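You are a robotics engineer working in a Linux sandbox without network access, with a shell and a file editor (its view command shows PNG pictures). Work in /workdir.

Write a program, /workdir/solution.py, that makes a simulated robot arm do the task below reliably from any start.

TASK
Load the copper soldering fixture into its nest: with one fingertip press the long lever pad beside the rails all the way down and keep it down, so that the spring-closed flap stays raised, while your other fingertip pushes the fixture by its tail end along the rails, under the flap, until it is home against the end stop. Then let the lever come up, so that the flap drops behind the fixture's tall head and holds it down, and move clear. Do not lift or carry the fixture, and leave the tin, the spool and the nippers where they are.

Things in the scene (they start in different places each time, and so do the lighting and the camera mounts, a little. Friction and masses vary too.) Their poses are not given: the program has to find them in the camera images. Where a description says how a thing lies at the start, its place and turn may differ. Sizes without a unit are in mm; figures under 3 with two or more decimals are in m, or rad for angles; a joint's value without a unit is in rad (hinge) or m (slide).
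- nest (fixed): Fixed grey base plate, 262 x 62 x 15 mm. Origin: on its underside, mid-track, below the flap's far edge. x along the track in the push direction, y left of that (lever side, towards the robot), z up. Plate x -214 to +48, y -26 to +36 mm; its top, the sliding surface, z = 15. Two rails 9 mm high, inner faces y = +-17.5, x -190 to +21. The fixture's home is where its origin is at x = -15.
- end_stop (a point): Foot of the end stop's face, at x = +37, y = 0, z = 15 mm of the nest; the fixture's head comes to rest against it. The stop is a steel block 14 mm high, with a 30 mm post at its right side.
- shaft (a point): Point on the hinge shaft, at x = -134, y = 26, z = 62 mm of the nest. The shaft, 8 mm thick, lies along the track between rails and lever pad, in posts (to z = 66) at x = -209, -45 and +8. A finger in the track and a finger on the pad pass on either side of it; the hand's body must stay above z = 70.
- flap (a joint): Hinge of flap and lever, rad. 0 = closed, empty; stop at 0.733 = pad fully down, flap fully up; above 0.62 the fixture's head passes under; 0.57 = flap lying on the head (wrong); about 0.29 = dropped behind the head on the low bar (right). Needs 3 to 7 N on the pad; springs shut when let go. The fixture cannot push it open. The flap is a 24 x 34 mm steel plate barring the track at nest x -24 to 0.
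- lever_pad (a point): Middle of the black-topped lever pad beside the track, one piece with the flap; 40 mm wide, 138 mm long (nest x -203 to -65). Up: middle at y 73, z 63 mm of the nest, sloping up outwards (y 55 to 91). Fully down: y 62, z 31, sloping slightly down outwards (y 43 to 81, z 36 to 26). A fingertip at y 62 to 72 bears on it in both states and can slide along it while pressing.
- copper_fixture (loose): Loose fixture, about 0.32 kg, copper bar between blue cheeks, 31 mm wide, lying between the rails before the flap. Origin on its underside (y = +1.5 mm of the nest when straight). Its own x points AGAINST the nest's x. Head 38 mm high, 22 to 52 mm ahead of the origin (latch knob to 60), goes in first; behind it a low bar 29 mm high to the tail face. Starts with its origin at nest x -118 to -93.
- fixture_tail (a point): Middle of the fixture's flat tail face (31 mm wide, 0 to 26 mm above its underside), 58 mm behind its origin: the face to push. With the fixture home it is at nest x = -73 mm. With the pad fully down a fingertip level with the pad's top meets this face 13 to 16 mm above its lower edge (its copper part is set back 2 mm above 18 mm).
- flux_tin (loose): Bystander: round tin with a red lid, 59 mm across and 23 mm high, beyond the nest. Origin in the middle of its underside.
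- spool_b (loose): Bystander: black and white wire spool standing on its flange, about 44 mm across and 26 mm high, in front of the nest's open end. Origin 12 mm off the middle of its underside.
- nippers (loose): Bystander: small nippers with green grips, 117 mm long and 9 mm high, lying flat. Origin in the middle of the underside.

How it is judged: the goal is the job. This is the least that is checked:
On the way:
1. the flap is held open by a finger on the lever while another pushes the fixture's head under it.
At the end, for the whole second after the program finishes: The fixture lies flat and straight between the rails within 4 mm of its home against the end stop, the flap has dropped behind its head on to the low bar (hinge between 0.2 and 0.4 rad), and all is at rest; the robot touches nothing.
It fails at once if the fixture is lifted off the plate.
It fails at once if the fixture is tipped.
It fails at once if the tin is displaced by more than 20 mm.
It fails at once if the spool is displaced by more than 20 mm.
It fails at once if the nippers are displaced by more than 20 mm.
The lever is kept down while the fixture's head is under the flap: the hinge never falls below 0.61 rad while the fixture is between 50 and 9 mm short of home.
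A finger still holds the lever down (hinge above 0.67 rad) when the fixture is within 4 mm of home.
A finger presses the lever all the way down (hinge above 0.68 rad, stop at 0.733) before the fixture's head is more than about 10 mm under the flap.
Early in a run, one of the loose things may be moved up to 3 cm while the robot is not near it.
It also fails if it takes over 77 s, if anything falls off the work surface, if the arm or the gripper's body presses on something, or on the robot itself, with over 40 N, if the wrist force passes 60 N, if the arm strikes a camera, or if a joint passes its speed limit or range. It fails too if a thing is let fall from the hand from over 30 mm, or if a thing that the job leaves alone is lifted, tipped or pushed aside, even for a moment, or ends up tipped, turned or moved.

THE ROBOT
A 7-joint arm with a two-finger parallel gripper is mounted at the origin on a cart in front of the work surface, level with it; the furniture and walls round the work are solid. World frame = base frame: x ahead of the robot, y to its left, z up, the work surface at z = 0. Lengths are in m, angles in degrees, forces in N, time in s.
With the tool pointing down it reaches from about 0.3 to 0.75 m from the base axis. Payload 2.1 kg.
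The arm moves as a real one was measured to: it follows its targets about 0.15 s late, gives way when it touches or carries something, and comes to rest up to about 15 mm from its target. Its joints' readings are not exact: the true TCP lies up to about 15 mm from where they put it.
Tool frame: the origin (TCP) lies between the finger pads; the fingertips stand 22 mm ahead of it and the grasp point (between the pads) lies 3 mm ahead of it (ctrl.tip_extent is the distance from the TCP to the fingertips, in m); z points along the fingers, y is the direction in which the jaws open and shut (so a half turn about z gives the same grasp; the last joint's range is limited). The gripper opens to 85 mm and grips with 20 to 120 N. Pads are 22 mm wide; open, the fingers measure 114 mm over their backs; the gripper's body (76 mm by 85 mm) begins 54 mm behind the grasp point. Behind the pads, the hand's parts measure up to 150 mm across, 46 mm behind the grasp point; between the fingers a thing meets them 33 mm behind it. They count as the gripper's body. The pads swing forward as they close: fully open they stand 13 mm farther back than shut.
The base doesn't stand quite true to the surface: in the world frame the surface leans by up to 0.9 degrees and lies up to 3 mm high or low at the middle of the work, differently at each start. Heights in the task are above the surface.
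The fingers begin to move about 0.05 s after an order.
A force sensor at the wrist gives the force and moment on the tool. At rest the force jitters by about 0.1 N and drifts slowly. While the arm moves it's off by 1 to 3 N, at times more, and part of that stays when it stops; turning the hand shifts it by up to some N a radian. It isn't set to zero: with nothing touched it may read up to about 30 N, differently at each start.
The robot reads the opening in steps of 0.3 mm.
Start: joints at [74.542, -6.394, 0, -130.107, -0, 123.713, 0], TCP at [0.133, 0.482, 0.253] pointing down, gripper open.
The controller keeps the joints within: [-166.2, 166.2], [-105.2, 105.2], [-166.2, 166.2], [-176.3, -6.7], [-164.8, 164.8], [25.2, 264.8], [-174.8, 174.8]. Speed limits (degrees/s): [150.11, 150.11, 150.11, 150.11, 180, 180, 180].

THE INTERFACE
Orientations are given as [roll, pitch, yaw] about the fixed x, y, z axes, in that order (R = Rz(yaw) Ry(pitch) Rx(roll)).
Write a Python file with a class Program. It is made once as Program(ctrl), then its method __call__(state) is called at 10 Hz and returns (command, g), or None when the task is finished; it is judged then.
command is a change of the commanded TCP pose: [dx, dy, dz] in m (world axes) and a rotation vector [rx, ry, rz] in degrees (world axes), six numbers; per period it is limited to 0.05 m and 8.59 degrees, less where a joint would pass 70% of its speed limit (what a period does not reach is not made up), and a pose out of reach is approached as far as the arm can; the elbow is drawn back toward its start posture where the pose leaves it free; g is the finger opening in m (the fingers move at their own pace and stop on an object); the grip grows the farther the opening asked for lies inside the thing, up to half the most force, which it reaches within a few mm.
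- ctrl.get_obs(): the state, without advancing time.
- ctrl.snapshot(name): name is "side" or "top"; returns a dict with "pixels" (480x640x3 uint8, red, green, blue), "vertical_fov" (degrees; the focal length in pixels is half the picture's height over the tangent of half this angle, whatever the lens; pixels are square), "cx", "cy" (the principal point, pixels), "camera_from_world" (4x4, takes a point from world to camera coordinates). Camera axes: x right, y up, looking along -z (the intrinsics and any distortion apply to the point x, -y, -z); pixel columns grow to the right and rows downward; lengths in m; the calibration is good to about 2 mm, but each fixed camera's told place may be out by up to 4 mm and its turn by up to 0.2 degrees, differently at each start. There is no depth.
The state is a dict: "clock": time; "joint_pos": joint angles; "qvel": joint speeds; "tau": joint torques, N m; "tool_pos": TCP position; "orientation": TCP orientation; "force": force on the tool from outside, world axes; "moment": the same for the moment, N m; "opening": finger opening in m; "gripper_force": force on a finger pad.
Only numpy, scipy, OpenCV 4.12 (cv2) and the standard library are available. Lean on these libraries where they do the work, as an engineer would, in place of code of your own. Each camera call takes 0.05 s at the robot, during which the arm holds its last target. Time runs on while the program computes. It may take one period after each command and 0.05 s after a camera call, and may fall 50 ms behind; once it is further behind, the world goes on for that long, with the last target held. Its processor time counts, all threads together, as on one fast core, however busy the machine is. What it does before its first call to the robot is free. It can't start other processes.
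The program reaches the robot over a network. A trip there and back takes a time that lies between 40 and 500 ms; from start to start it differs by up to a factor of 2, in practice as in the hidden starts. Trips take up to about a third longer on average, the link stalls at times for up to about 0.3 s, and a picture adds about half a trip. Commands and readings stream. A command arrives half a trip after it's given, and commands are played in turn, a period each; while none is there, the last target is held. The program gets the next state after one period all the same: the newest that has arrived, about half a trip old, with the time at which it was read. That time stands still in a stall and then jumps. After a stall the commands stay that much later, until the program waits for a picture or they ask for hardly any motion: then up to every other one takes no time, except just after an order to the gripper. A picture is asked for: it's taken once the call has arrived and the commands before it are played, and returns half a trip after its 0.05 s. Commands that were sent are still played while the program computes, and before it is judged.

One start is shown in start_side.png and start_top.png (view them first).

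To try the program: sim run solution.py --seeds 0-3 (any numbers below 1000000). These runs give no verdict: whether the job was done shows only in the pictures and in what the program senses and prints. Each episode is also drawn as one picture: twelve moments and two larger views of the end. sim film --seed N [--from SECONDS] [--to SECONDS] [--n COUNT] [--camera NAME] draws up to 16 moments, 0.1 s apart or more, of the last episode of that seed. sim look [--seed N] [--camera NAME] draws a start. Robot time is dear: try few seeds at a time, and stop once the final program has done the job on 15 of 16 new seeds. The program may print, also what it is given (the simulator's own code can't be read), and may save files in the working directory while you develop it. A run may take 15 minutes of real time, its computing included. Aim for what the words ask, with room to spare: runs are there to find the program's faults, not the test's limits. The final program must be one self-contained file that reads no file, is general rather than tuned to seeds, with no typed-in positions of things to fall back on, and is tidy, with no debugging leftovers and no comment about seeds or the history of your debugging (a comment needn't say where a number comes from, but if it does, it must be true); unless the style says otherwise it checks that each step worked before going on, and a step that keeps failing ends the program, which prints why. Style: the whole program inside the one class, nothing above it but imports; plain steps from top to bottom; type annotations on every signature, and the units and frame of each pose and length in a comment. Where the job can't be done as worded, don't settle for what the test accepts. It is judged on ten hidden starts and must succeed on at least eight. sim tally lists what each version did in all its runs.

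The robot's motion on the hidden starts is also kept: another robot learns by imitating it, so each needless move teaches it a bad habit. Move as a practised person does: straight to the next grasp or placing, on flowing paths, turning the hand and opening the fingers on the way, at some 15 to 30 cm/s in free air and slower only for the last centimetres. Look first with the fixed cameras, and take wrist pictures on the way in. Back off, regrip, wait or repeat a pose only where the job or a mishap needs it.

View /workdir/start_side.png

View /workdir/start_top.png

```bash
cd /workdir; ls -la; sim --help; sim run --help; sim film --help; sim look --help; python3 -c "import numpy, scipy, cv2; print(numpy.__version__, scipy.__version__, cv2.__version__)"; nproc
```

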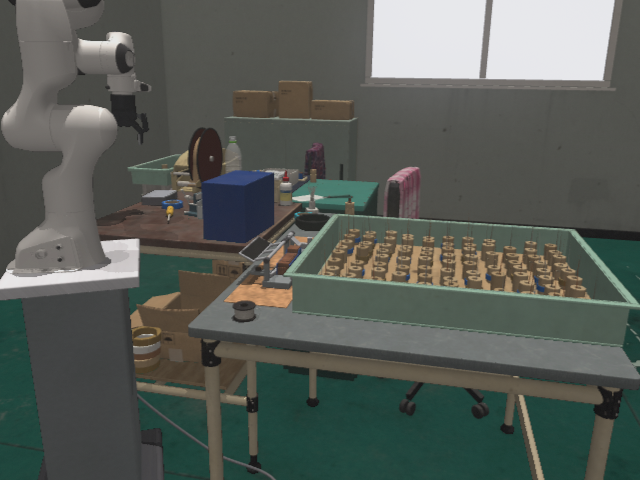

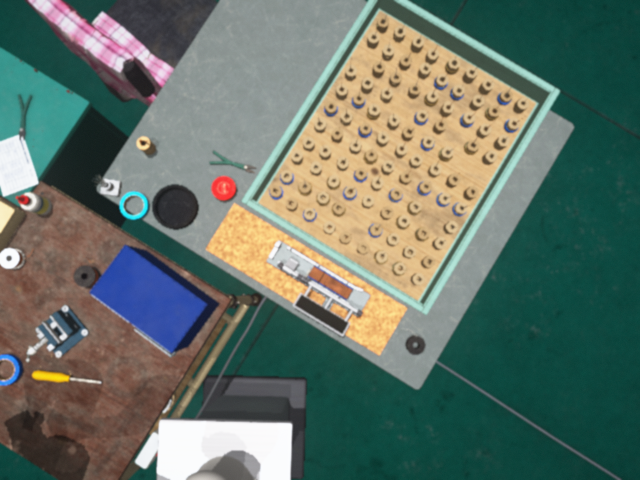

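```text
total 776
drwxr-xr-x  3 agent agent   4096 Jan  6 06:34 .
drwxr-xr-x 23 root  root    4096 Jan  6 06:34 ..
drwxr-xr-x  2 agent agent   4096 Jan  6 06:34 pics
-rw-r--r--  1 agent agent 330832 Jan  1  1970 start_side.png
-rw-r--r--  1 agent agent 448226 Jan  1  1970 start_top.png
usage: sim [-h] {run,look,film,tally} ...

positional arguments:
  {run,look,film,tally}

options:
  -h, --help            show this help message and exit
usage: sim run [-h] [--seeds SEEDS] [--film] program

positional arguments:
  program

options:
  -h, --help     show this help message and exit
  --seeds SEEDS
  --film
usage: sim film [-h] [--seed SEED] [--from START] [--to STOP] [--n N]
                [--camera CAMERA]

options:
  -h, --help       show this help message and exit
  --seed SEED
  --from START
  --to STOP
  --n N
  --camera CAMERA
usage: sim look [-h] [--seed SEED] [--camera CAMERA]

options:
  -h, --help       show this help message and exit
  --seed SEED
  --camera CAMERA
2.3.5 1.16.1 4.12.0
4
```

```bash
cd /workdir; mkdir -p data; cat > grab.py <<'E'
import numpy as np, pickle, os, time
class Program:
    def __init__(s, ctrl):
        s.c=ctrl
        print([a for a in dir(ctrl) if not a.startswith('_')], ctrl.tip_extent)
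    def __call__(s, st):
        d={n:s.c.snapshot(n) for n in ('top','side')}
        d['st']=st
        k=len(os.listdir('data'))
        pickle.dump(d,open(f'data/s{k}.pkl','wb'))
        print(k,st)
        for n in ('top','side'): print({a:b for a,b in d[n].items() if a!='pixels'})
        return None
E
sim run grab.py --seeds 0-1; ls data pics; sim look --seed 0
```

```text
seed 0: ran (2.05 s)
  peaks (forces smoothed over 0.04 s; joint_speed as a share of its limit): {'wrist_N': 0.05, 'joint_speed': 0.0}
  printed:
    ['PlanningError', 'get_obs', 'snapshot', 'tip_extent'] 0.022
    1 {'clock': 0.0, 'joint_pos': array([ 7.45416728e+01, -6.08373622e+00,  1.00563761e-03, -1.30067589e+02,
           -8.18820360e-06,  1.23721268e+02,  2.69428450e-04]), 'qvel': array([-0.06110834, -0.00974641, -0.04456805, -0.02031671,  0.025912  ,
            0.0821792 , -0.00191343]), 'tau': array([ -0.11887484, -28.29256966,  -0.16842994,  23.47403393,
             0.65519382,   2.54566581,  -0.04306868]), 'tool_pos': array([0.13322983, 0.48180374, 0.25093147]), 'orientation': array([179.9998854 ,   0.26258478,  74.54240741]), 'force': array([ 2.56910254,  4.83607064, -8.0939277 ]), 'moment': array([ 0.12225771, -0.16172892, -0.0597248 ]), 'gripper_force': 0.0, 'opening': 0.085428}
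    {'vertical_fov': 43.61764300296754, 'cx': 324.5341457838894, 'cy': 245.61608998035157, 'camera_from_world': array([[ 0.0040945 , -0.99997009, -0.00656174, -0.2155028 ],
           [ 0.99615625,  0.00350455,  0.08752398, -0.58871965],
           [-0.08749837, -0.00689489,  0.9961408 , -1.44025887],
           [ 0.        ,  0.        ,  0.        ,  1.        ]])}
    {'vertical_fov': 47.733282957587, 'cx': 320.8111779597513, 'cy': 231.66320175485217, 'camera_from_world': array([[ 0.94509991, -0.32589526, -0.02405081, -0.61537697],
           [ 0.11185004,  0.25345576,  0.96085886, -0.07460376],
           [-0.30704353, -0.9107977 ,  0.27599241, -1.3747528 ],
           [ 0.        ,  0.        ,  0.        ,  1.        ]])}
seed 1: ran (2.02 s)
  peaks (forces smoothed over 0.04 s; joint_speed as a share of its limit): {'wrist_N': 0.04, 'joint_speed': 0.0}
  printed:
    ['PlanningError', 'get_obs', 'snapshot', 'tip_extent'] 0.022
    0 {'clock': 0.0, 'joint_pos': array([ 7.45418392e+01, -6.08237082e+00,  3.00045249e-03, -1.30067626e+02,
            4.71434649e-05,  1.23722069e+02, -8.02995541e-05]), 'qvel': array([-0.05128149,  0.00770841,  0.05546994,  0.02784583,  0.0244765 ,
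            0.03211917,  0.01137535]), 'tau': array([ -0.3805162 , -27.93138625,  -0.43950257,  23.64627462,
             0.70463416,   2.59205529,  -0.04370091]), 'tool_pos': array([0.13321226, 0.48181005, 0.25092048]), 'orientation': array([179.99972153,   0.26318668,  74.54487543]), 'force': array([ 0.69206155, -4.68290967, -2.08908598]), 'moment': array([-0.05117401,  0.00668897, -0.04879149]), 'gripper_force': 0.0, 'opening': 0.085428}
    {'vertical_fov': 43.61764300296754, 'cx': 324.5341457838894, 'cy': 245.61608998035157, 'camera_from_world': array([[-0.01927416, -0.99978985,  0.00698336, -0.22220639],
           [ 0.99843959, -0.01888105,  0.05255363, -0.56277995],
           [-0.05241074,  0.00798539,  0.99859369, -1.45117639],
           [ 0.        ,  0.        ,  0.        ,  1.        ]])}
    {'vertical_fov': 47.733282957587, 'cx': 320.8111779597513, 'cy': 231.66320175485217, 'camera_from_world': array([[ 0.94935277, -0.31347203, -0.02155457, -0.61776027],
           [ 0.11964071,  0.29719652,  0.94729105, -0.04680992],
           [-0.2905433 , -0.90189218,  0.31964836, -1.38015693],
           [ 0.        ,  0.        ,  0.        ,  1.        ]])}
2 run
data:
s0.pkl
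s1.pkl

pics:
picture: /workdir/pics/look_1.png
```

```bash
cd /workdir; rm data/*; sed -i "s/k=len(os.listdir('data'))/k='%05d'%int(abs(d['top']['camera_from_world'][0,3])*1e5)/; /for n in ('top','side'): print/d; s/print(k,st)/print(k,st['clock'],s.c.get_obs()['clock'])/; /print(\[a for/d" grab.py; sim run grab.py --seeds 0-7
```

View /workdir/pics/look_1.png

```text
seed 0: ran (2.05 s)
  peaks (forces smoothed over 0.04 s; joint_speed as a share of its limit): {'wrist_N': 0.05, 'joint_speed': 0.0}
  printed:
    21550 0.0 0.65
seed 1: ran (2.02 s)
  peaks (forces smoothed over 0.04 s; joint_speed as a share of its limit): {'wrist_N': 0.04, 'joint_speed': 0.0}
  printed:
    22220 0.0 0.6
seed 2: ran (2.15 s)
  peaks (forces smoothed over 0.04 s; joint_speed as a share of its limit): {'wrist_N': 0.05, 'joint_speed': 0.0}
  printed:
    20875 0.0 0.6917
seed 3: ran (2.14 s)
  peaks (forces smoothed over 0.04 s; joint_speed as a share of its limit): {'wrist_N': 0.04, 'joint_speed': 0.0}
  printed:
    21761 0.0 0.725
seed 4: ran (1.97 s)
  peaks (forces smoothed over 0.04 s; joint_speed as a share of its limit): {'wrist_N': 0.07, 'joint_speed': 0.0}
  printed:
    21721 0.0 0.575
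seed 5: ran (2.21 s)
  peaks (forces smoothed over 0.04 s; joint_speed as a share of its limit): {'wrist_N': 0.06, 'joint_speed': 0.0}
  printed:
    21797 0.0 0.775
seed 6: ran (1.89 s)
  peaks (forces smoothed over 0.04 s; joint_speed as a share of its limit): {'wrist_N': 0.05, 'joint_speed': 0.0}
  printed:
    24801 0.0 0.5167
seed 7: ran (2.1 s)
  peaks (forces smoothed over 0.04 s; joint_speed as a share of its limit): {'wrist_N': 0.04, 'joint_speed': 0.0}
  printed:
    24020 0.0 0.6667
8 run
```

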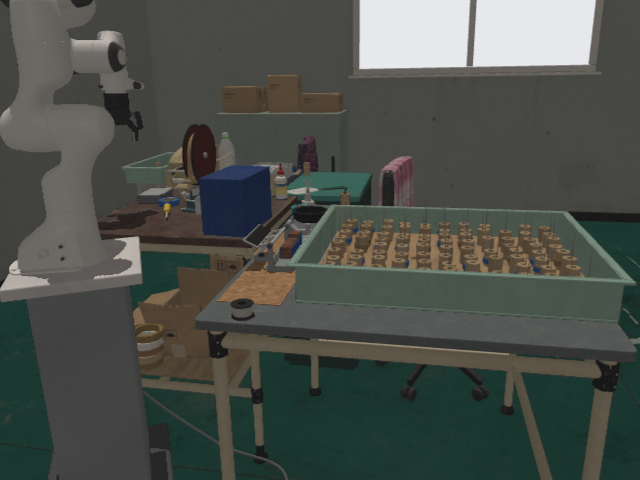

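```bash
cd /workdir; cat > view.py <<'E'
import pickle,glob,cv2,numpy as np
T=[];S=[];F=[]
for f in sorted(glob.glob('data/s*.pkl')):
    d=pickle.load(open(f,'rb'))
    F.append(d['top']['pixels'][:,:,::-1])
    T.append(cv2.resize(d['top']['pixels'][210:370,230:410,::-1],None,fx=3,fy=3,interpolation=cv2.INTER_CUBIC))
    S.append(cv2.resize(d['side']['pixels'][200:330,200:340,::-1],None,fx=4,fy=4,interpolation=cv2.INTER_CUBIC))
g=lambda L:np.vstack([np.hstack(L[:4]),np.hstack(L[4:8])])
cv2.imwrite('t.png',g(T));cv2.imwrite('s.png',g(S));cv2.imwrite('f.png',g(F))
E
python3 view.py
```

View /workdir/t.png

View /workdir/s.png

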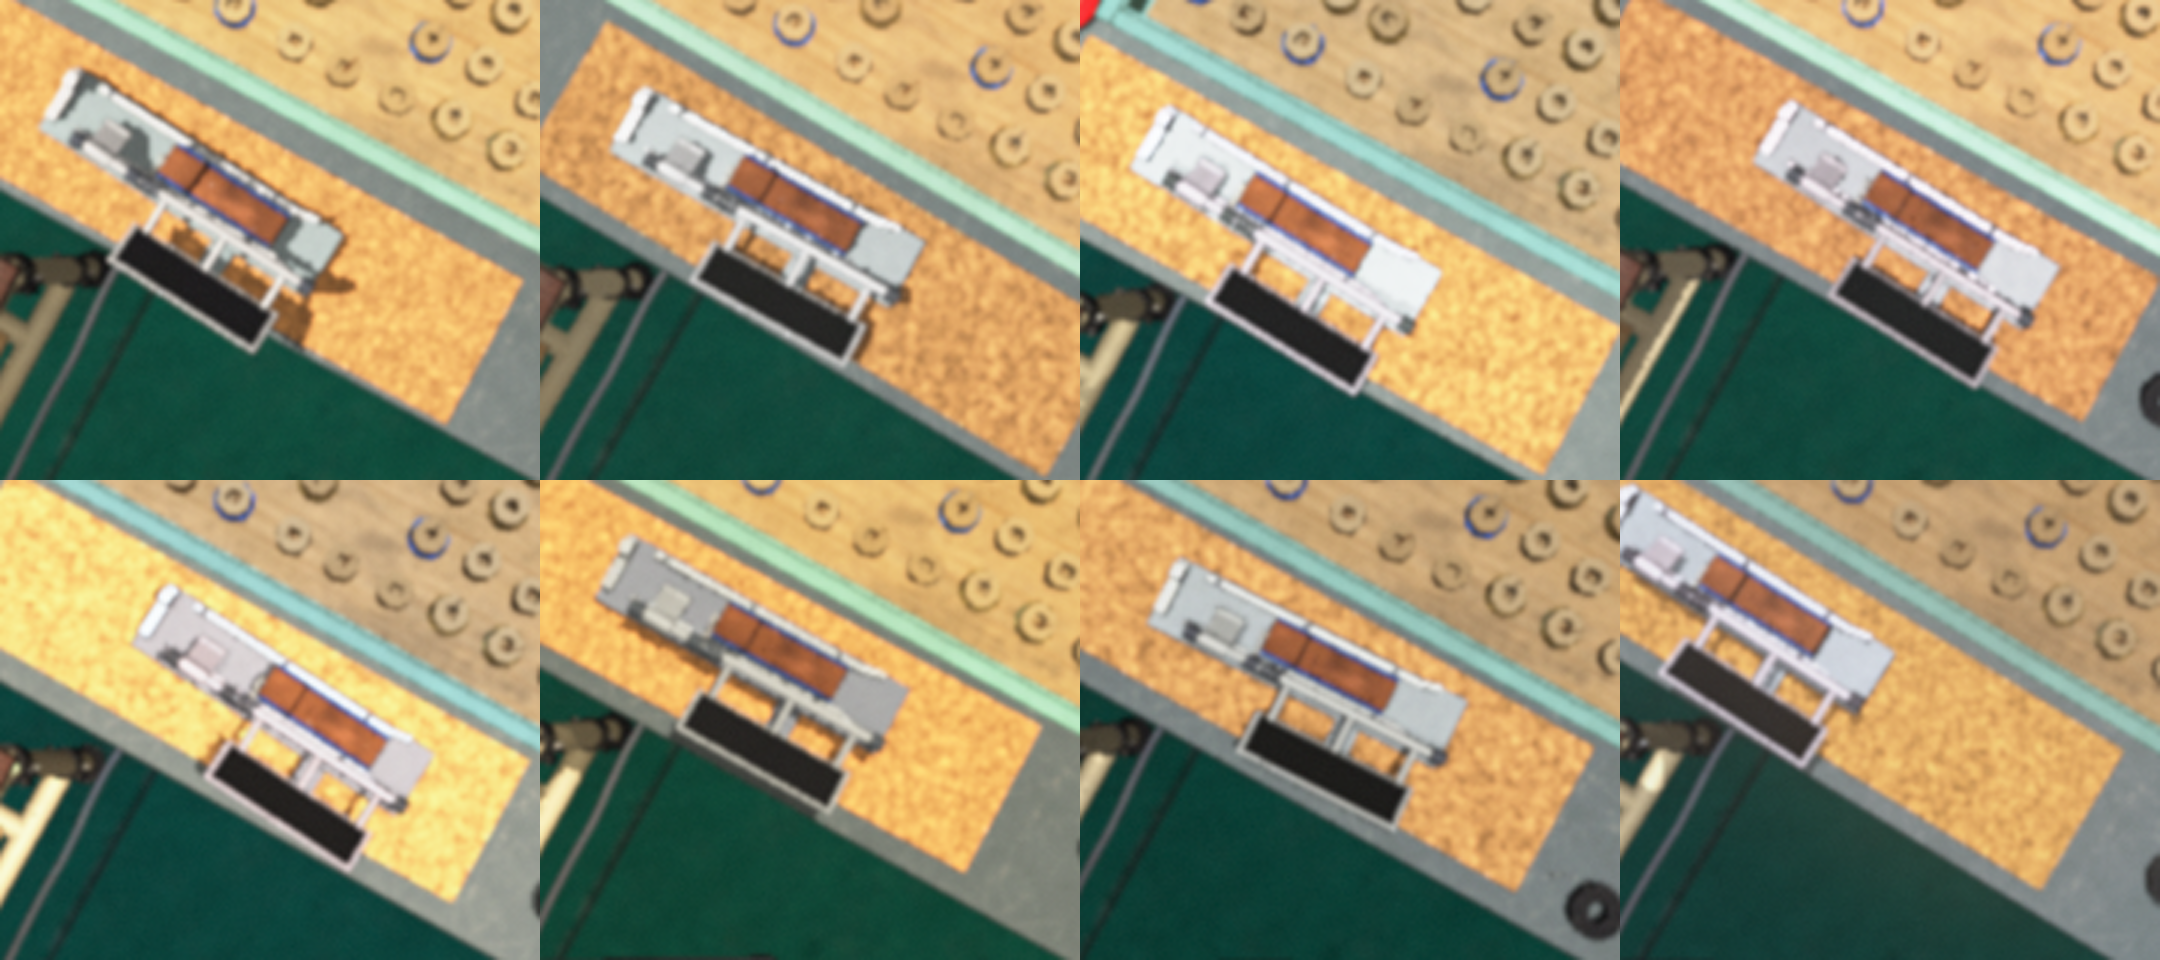

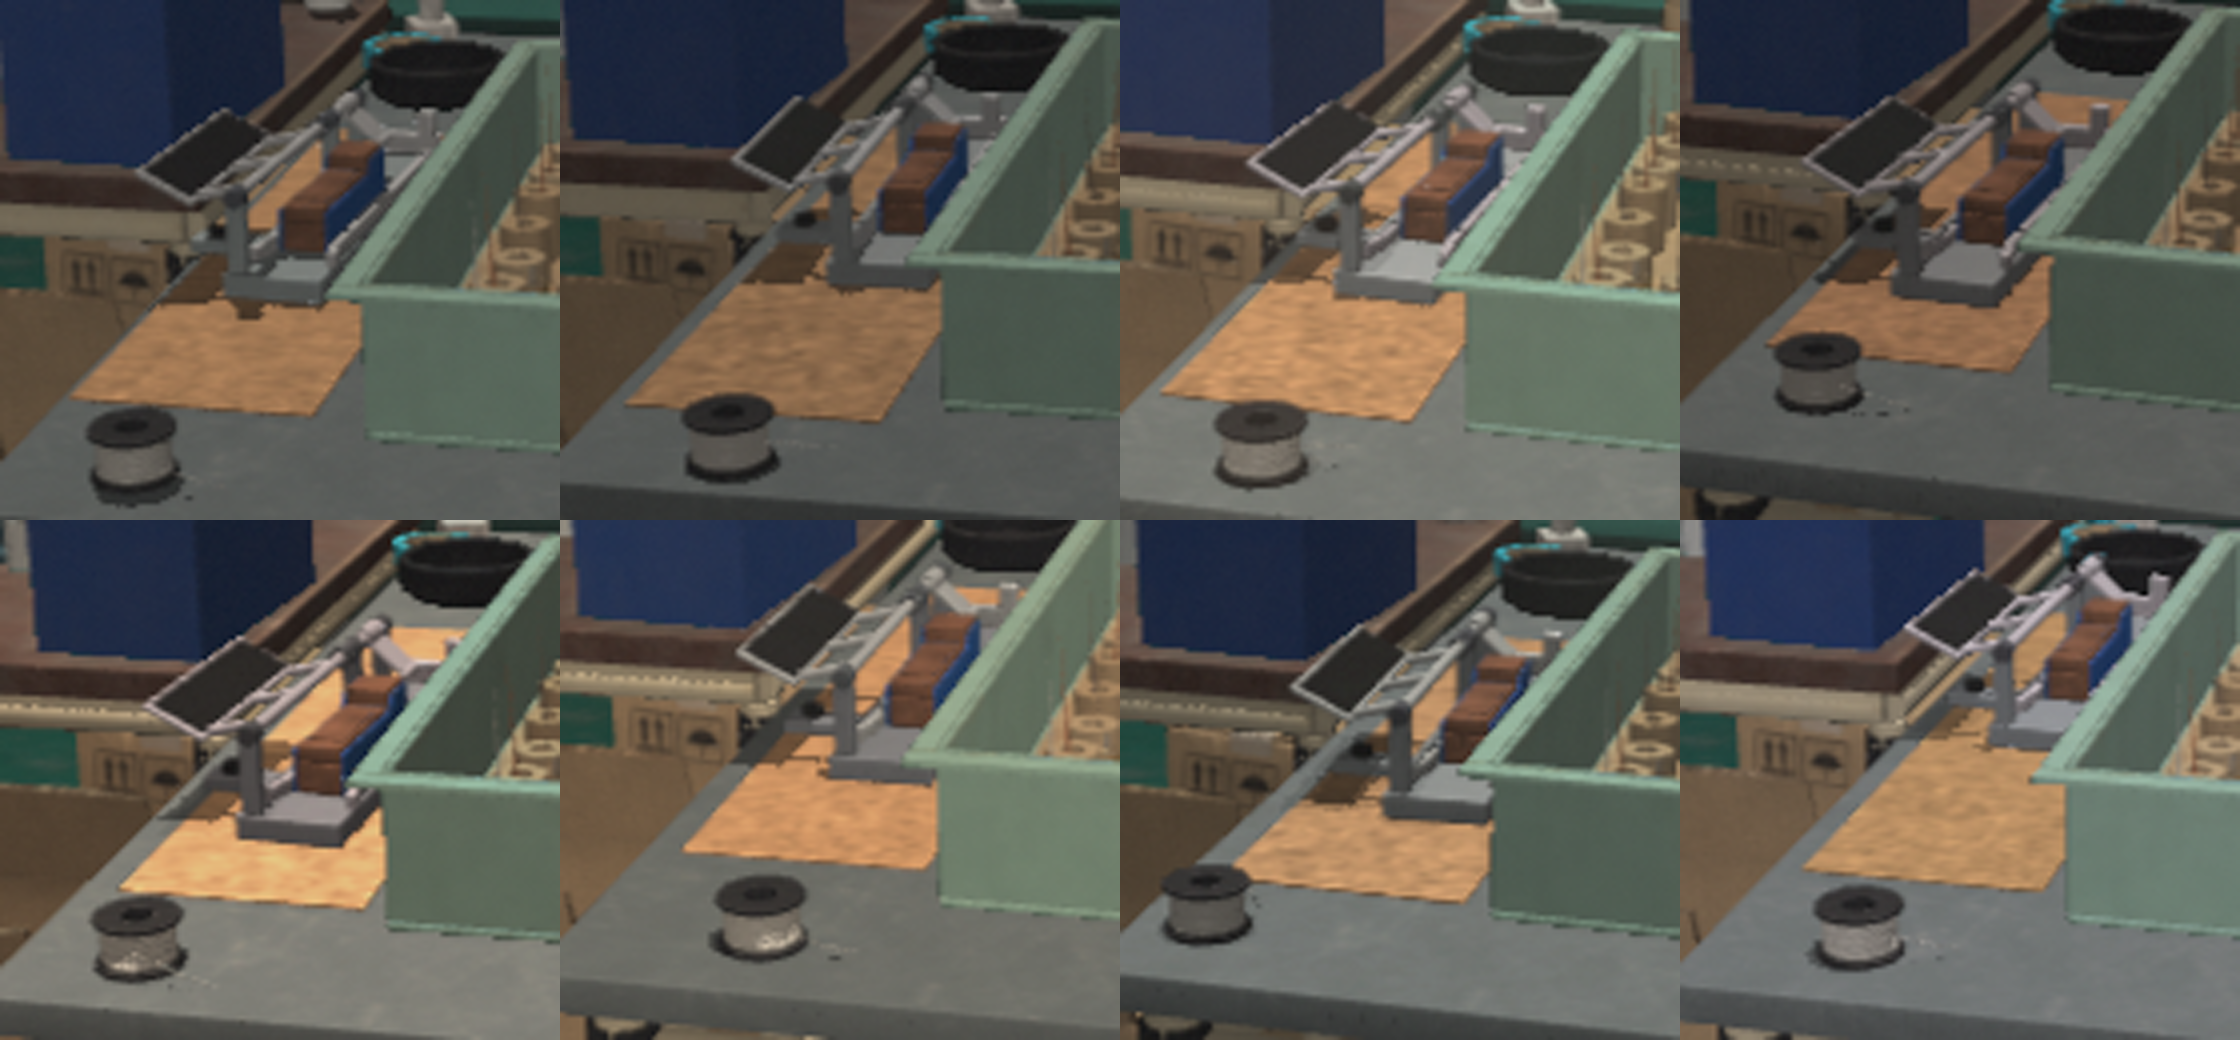

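```bash
cd /workdir; cat > lib.py <<'E'
import pickle,glob,cv2,numpy as np
from scipy.spatial.transform import Rotation as Ro
def proj(s,P):
    P=np.atleast_2d(P);T=s['camera_from_world'];f=240/np.tan(np.radians(s['vertical_fov'])/2)
    c=P@T[:3,:3].T+T[:3,3]
    return np.c_[s['cx']+f*c[:,0]/-c[:,2],s['cy']+f*c[:,1]/c[:,2]]
def back(s,uv,z):
    uv=np.atleast_2d(uv);T=np.linalg.inv(s['camera_from_world']);f=240/np.tan(np.radians(s['vertical_fov'])/2)
    d=np.c_[(uv[:,0]-s['cx'])/f,-(uv[:,1]-s['cy'])/f,-np.ones(len(uv))]@T[:3,:3].T
    return T[:3,3]+d*((z-T[2,3])/d[:,2])[:,None]
def pad(s):
    im=s['pixels'];v=im.max(2)
    out=[]
    for th in (70,):
        n,l,st,ce=cv2.connectedComponentsWithStats((v<th).astype(np.uint8),connectivity=4)
        for i in range(1,n):
            if 300<st[i,4]<1500:
                r,c=np.nonzero(l==i);P=back(s,np.c_[c,r],.063)[:,:2]
                w,V=np.linalg.eigh(np.cov(P.T));sz=np.sqrt(12*w)
                if abs(sz[1]-.13)<.02 and abs(sz[0]-.03)<.01: out.append((P.mean(0),V[:,1],sz))
    return out
def nest(s):
    c,a,sz=pad(s)[0]
    if a[1]<0:a=-a
    R=Ro.from_euler('z',np.arctan2(a[1],a[0])).as_matrix()
    return np.r_[c,0]-R@[-.134,.073,0],R,sz
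def box(x0,x1,y0,y1,z0,z1):
    P=np.array([[x,y,z] for x in(x0,x1) for y in(y0,y1) for z in(z0,z1)])/1e3
    return [(P[i],P[j]) for i in range(8) for j in range(i) if bin(i^j).count('1')==1]
def model():
    q=np.array([[-203,55,54],[-65,55,54],[-65,91,72],[-203,91,72]])/1e3
    return box(-214,48,-26,36,0,15)+[(q[i],q[i-1]) for i in range(4)]+[(np.array([-209,26,62])/1e3,np.array([8,26,62])/1e3),(np.array([-209,26,62])/1e3,np.array([-209,26,15])/1e3)]
def draw(s,segs,c,hw,hh,k):
    u0,v0=int(c[0])-hw,int(c[1])-hh
    im=cv2.resize(s['pixels'][v0:v0+2*hh,u0:u0+2*hw,::-1],None,fx=k,fy=k,interpolation=cv2.INTER_CUBIC)
    for a,b in segs:
        p=((proj(s,np.array([a,b]))-[u0,v0]+.5)*k-.5)
        cv2.line(im,*[tuple((x*16).astype(int)) for x in p],(0,0,255),1,cv2.LINE_AA,4)
    return im
E
cat > v2.py <<'E'
from lib import *
T=[];S=[]
for f in sorted(glob.glob('data/s*.pkl')):
    d=pickle.load(open(f,'rb'));o,R,sz=nest(d['top'])
    print(f,o.round(3),np.degrees(np.arctan2(R[1,0],R[0,0])).round(1),sz.round(4),[np.linalg.inv(d[n]['camera_from_world'])[:3,3].round(3) for n in('top','side')])
    sg=[(o+R@a,o+R@b) for a,b in model()]
    m=o+R@[-.1,.03,.03]
    T.append(draw(d['top'],sg,proj(d['top'],m)[0],66,55,4));S.append(draw(d['side'],sg,proj(d['side'],m)[0],44,40,6))
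g=lambda L:np.vstack([np.hstack(L[:4]),np.hstack(L[4:8])])
cv2.imwrite('t.png',np.vstack([g(T),g(S)]))
E
python3 v2.py
```

View /workdir/t.png

```text
data/s20875.pkl [ 0.564 -0.079  0.   ] 56.0 [0.0263 0.1253] [array([ 0.444, -0.245,  1.505]), array([ 0.189, -1.436,  0.447])]
data/s21550.pkl [ 0.561 -0.096  0.   ] 61.3 [0.0261 0.1249] [array([ 0.461, -0.223,  1.485]), array([ 0.168, -1.434,  0.436])]
data/s21721.pkl [ 0.557 -0.102  0.   ] 56.6 [0.0255 0.1247] [array([ 0.478, -0.22 ,  1.48 ]), array([ 0.179, -1.422,  0.477])]
data/s21761.pkl [ 0.53  -0.157  0.   ] 57.5 [0.026 0.124] [array([ 0.441, -0.236,  1.497]), array([ 0.161, -1.436,  0.444])]
data/s21797.pkl [ 0.539 -0.159  0.   ] 55.9 [0.0249 0.1236] [array([ 0.439, -0.243,  1.505]), array([ 0.197, -1.441,  0.435])]
data/s22220.pkl [ 0.56  -0.103  0.   ] 59.8 [0.026  0.1249] [array([ 0.482, -0.221,  1.48 ]), array([ 0.191, -1.424,  0.472])]
data/s24020.pkl [ 0.549 -0.131  0.   ] 62.4 [0.0269 0.1253] [array([ 0.455, -0.23 ,  1.476]), array([ 0.167, -1.455,  0.42 ])]
data/s24801.pkl [ 0.605 -0.032  0.   ] 58.6 [0.0246 0.1237] [array([ 0.464, -0.247,  1.509]), array([ 0.176, -1.438,  0.47 ])]
```

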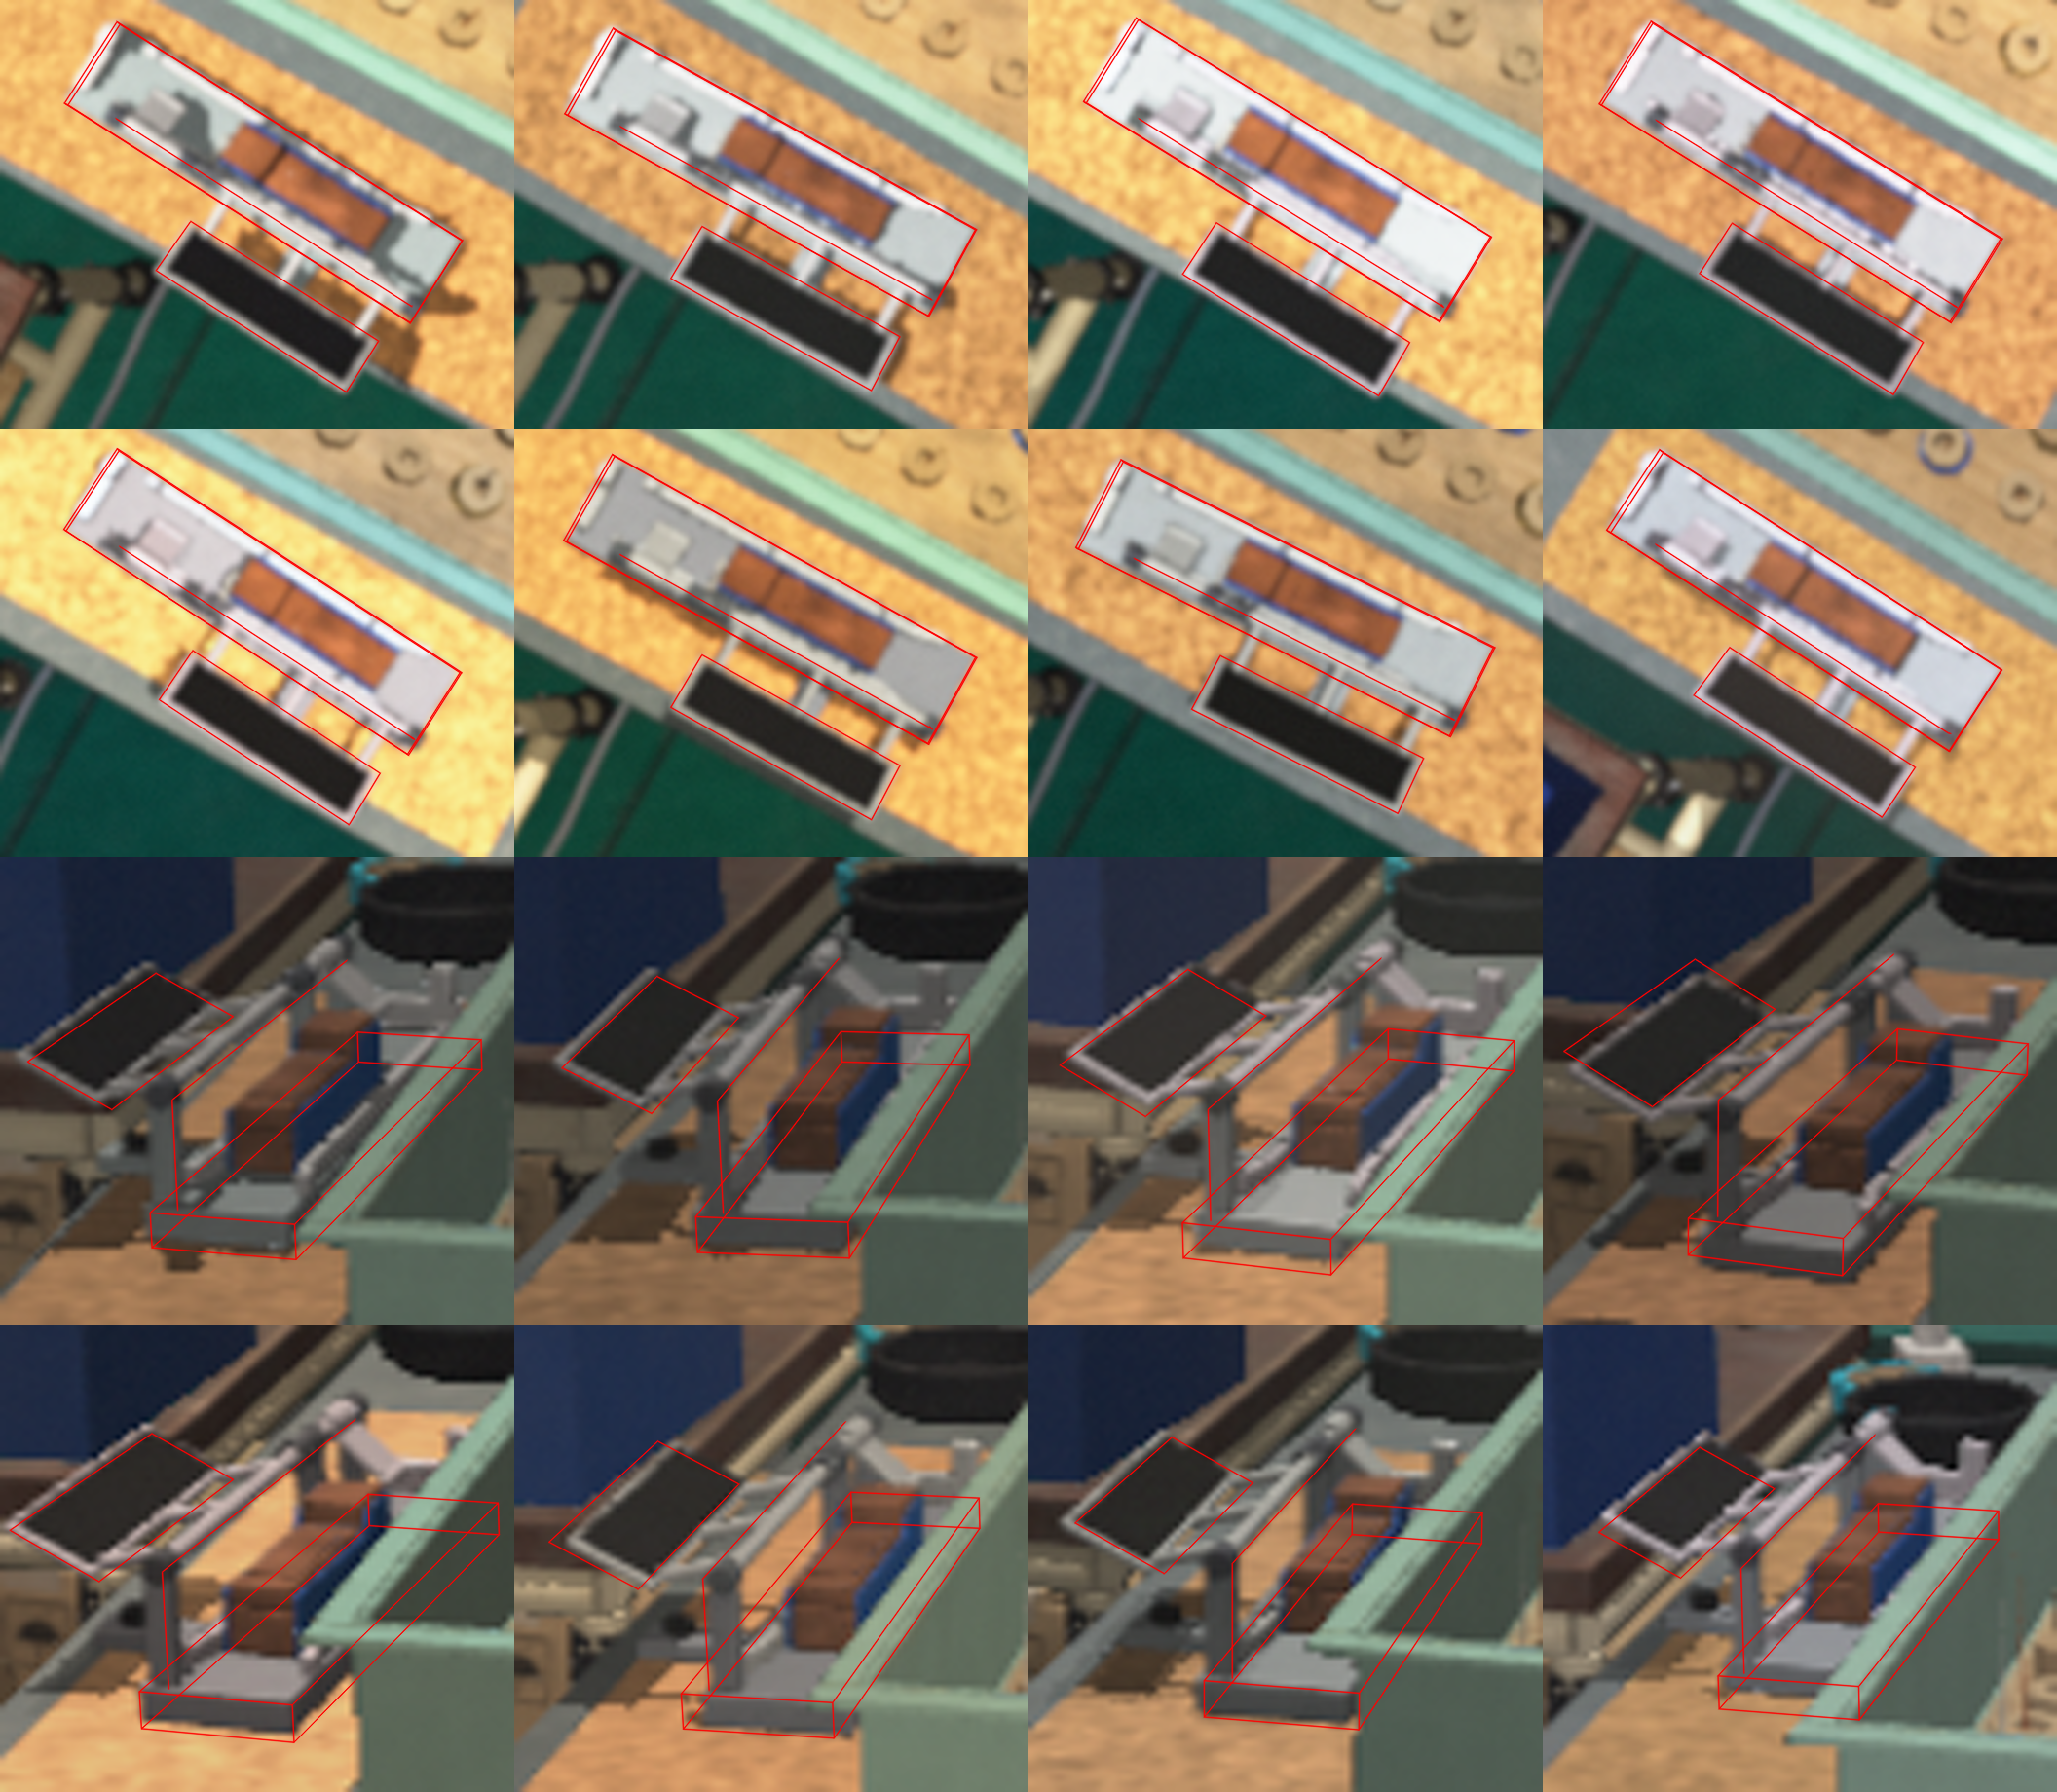

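```bash
cd /workdir; (cat lib.py; cat <<'E'
class Program:
    def __init__(s, ctrl):
        s.c=ctrl; s.g=s.run(); s.log=[]; s.pics=[]
    def __call__(s, st):
        s.st=st
        try: r=next(s.g)
        except StopIteration:
            pickle.dump(dict(log=s.log,pics=s.pics,o=s.o,R=s.R),open('data/h%s.pkl'%s.k,'wb')); return None
        s.log.append(dict(st,cmd=s.p.copy()))
        return r
    def snap(s):
        d={n:s.c.snapshot(n) for n in('top','side')}; d['st']=s.c.get_obs(); s.pics.append(d); return d
    def to(s,p,Rr):
        d=np.r_[p-s.p,(Rr*s.r.inv()).as_rotvec(degrees=True)]; s.p=p; s.r=Rr
        return d,.058
    def run(s):
        d=s.snap(); s.k='%05d'%int(abs(d['top']['camera_from_world'][0,3])*1e5)
        o,R,_=nest(d['top']); s.o,s.R=o,R
        s.p=s.st['tool_pos'].copy(); s.r=Ro.from_euler('xyz',s.st['orientation'],degrees=True)
        r0=s.r; r1=Ro.from_matrix(R@np.diag([1,-1,-1])); rv=(r1*r0.inv()).as_rotvec()
        g=o+R@[-.19,.033,.19]; p0=s.p
        pol=lambda p:np.array([np.hypot(*p[:2]),np.arctan2(p[1],p[0]),p[2]])
        a,b=pol(p0),pol(g); N=40
        for i in range(1,N+1):
            t=i/N; u=t*t*(3-2*t); q=a+(b-a)*u; z=a[2]+(b[2]-a[2])*u**4
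            yield s.to(np.array([q[0]*np.cos(q[1]),q[0]*np.sin(q[1]),z]),Ro.from_rotvec(rv*u)*r0)
        for i in range(8): yield s.to(s.p,s.r)
        s.snap()
        for i in range(8): yield s.to(s.p-[0,0,.009],s.r)
        for i in range(10): yield s.to(s.p,s.r)
        s.snap()
        for i in range(2): yield s.to(s.p,s.r)
E
) > hover.py; sim run hover.py --seeds 0-2; ls pics data
cat > v3.py <<'E'
from lib import *
import matplotlib; matplotlib.use('Agg')
E
python3 v3.py
```

```text
seed 0: ran (10.46 s)
  peaks (forces smoothed over 0.04 s; joint_speed as a share of its limit): {'wrist_N': 0.92, 'joint_speed': 0.18}
seed 1: ran (10.43 s)
  peaks (forces smoothed over 0.04 s; joint_speed as a share of its limit): {'wrist_N': 0.92, 'joint_speed': 0.19}
seed 2: ran (10.9 s)
  peaks (forces smoothed over 0.04 s; joint_speed as a share of its limit): {'wrist_N': 0.91, 'joint_speed': 0.17}
seed 0 drawn, picture: /workdir/pics/film_13_0.png
seed 1 drawn, picture: /workdir/pics/film_13_1.png
seed 2 drawn, picture: /workdir/pics/film_13_2.png
3 run
data:
h20875.pkl
h21550.pkl
h22220.pkl
s20875.pkl
s21550.pkl
s21721.pkl
s21761.pkl
s21797.pkl
s22220.pkl
s24020.pkl
s24801.pkl

pics:
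film_13_0.png
film_13_1.png
film_13_2.png
look_1.png
Traceback (most recent call last):
  File "/workdir/v3.py", line 2, in <module>
    import matplotlib; matplotlib.use('Agg')
    ^^^^^^^^^^^^^^^^^
ModuleNotFoundError: No module named 'matplotlib'
```

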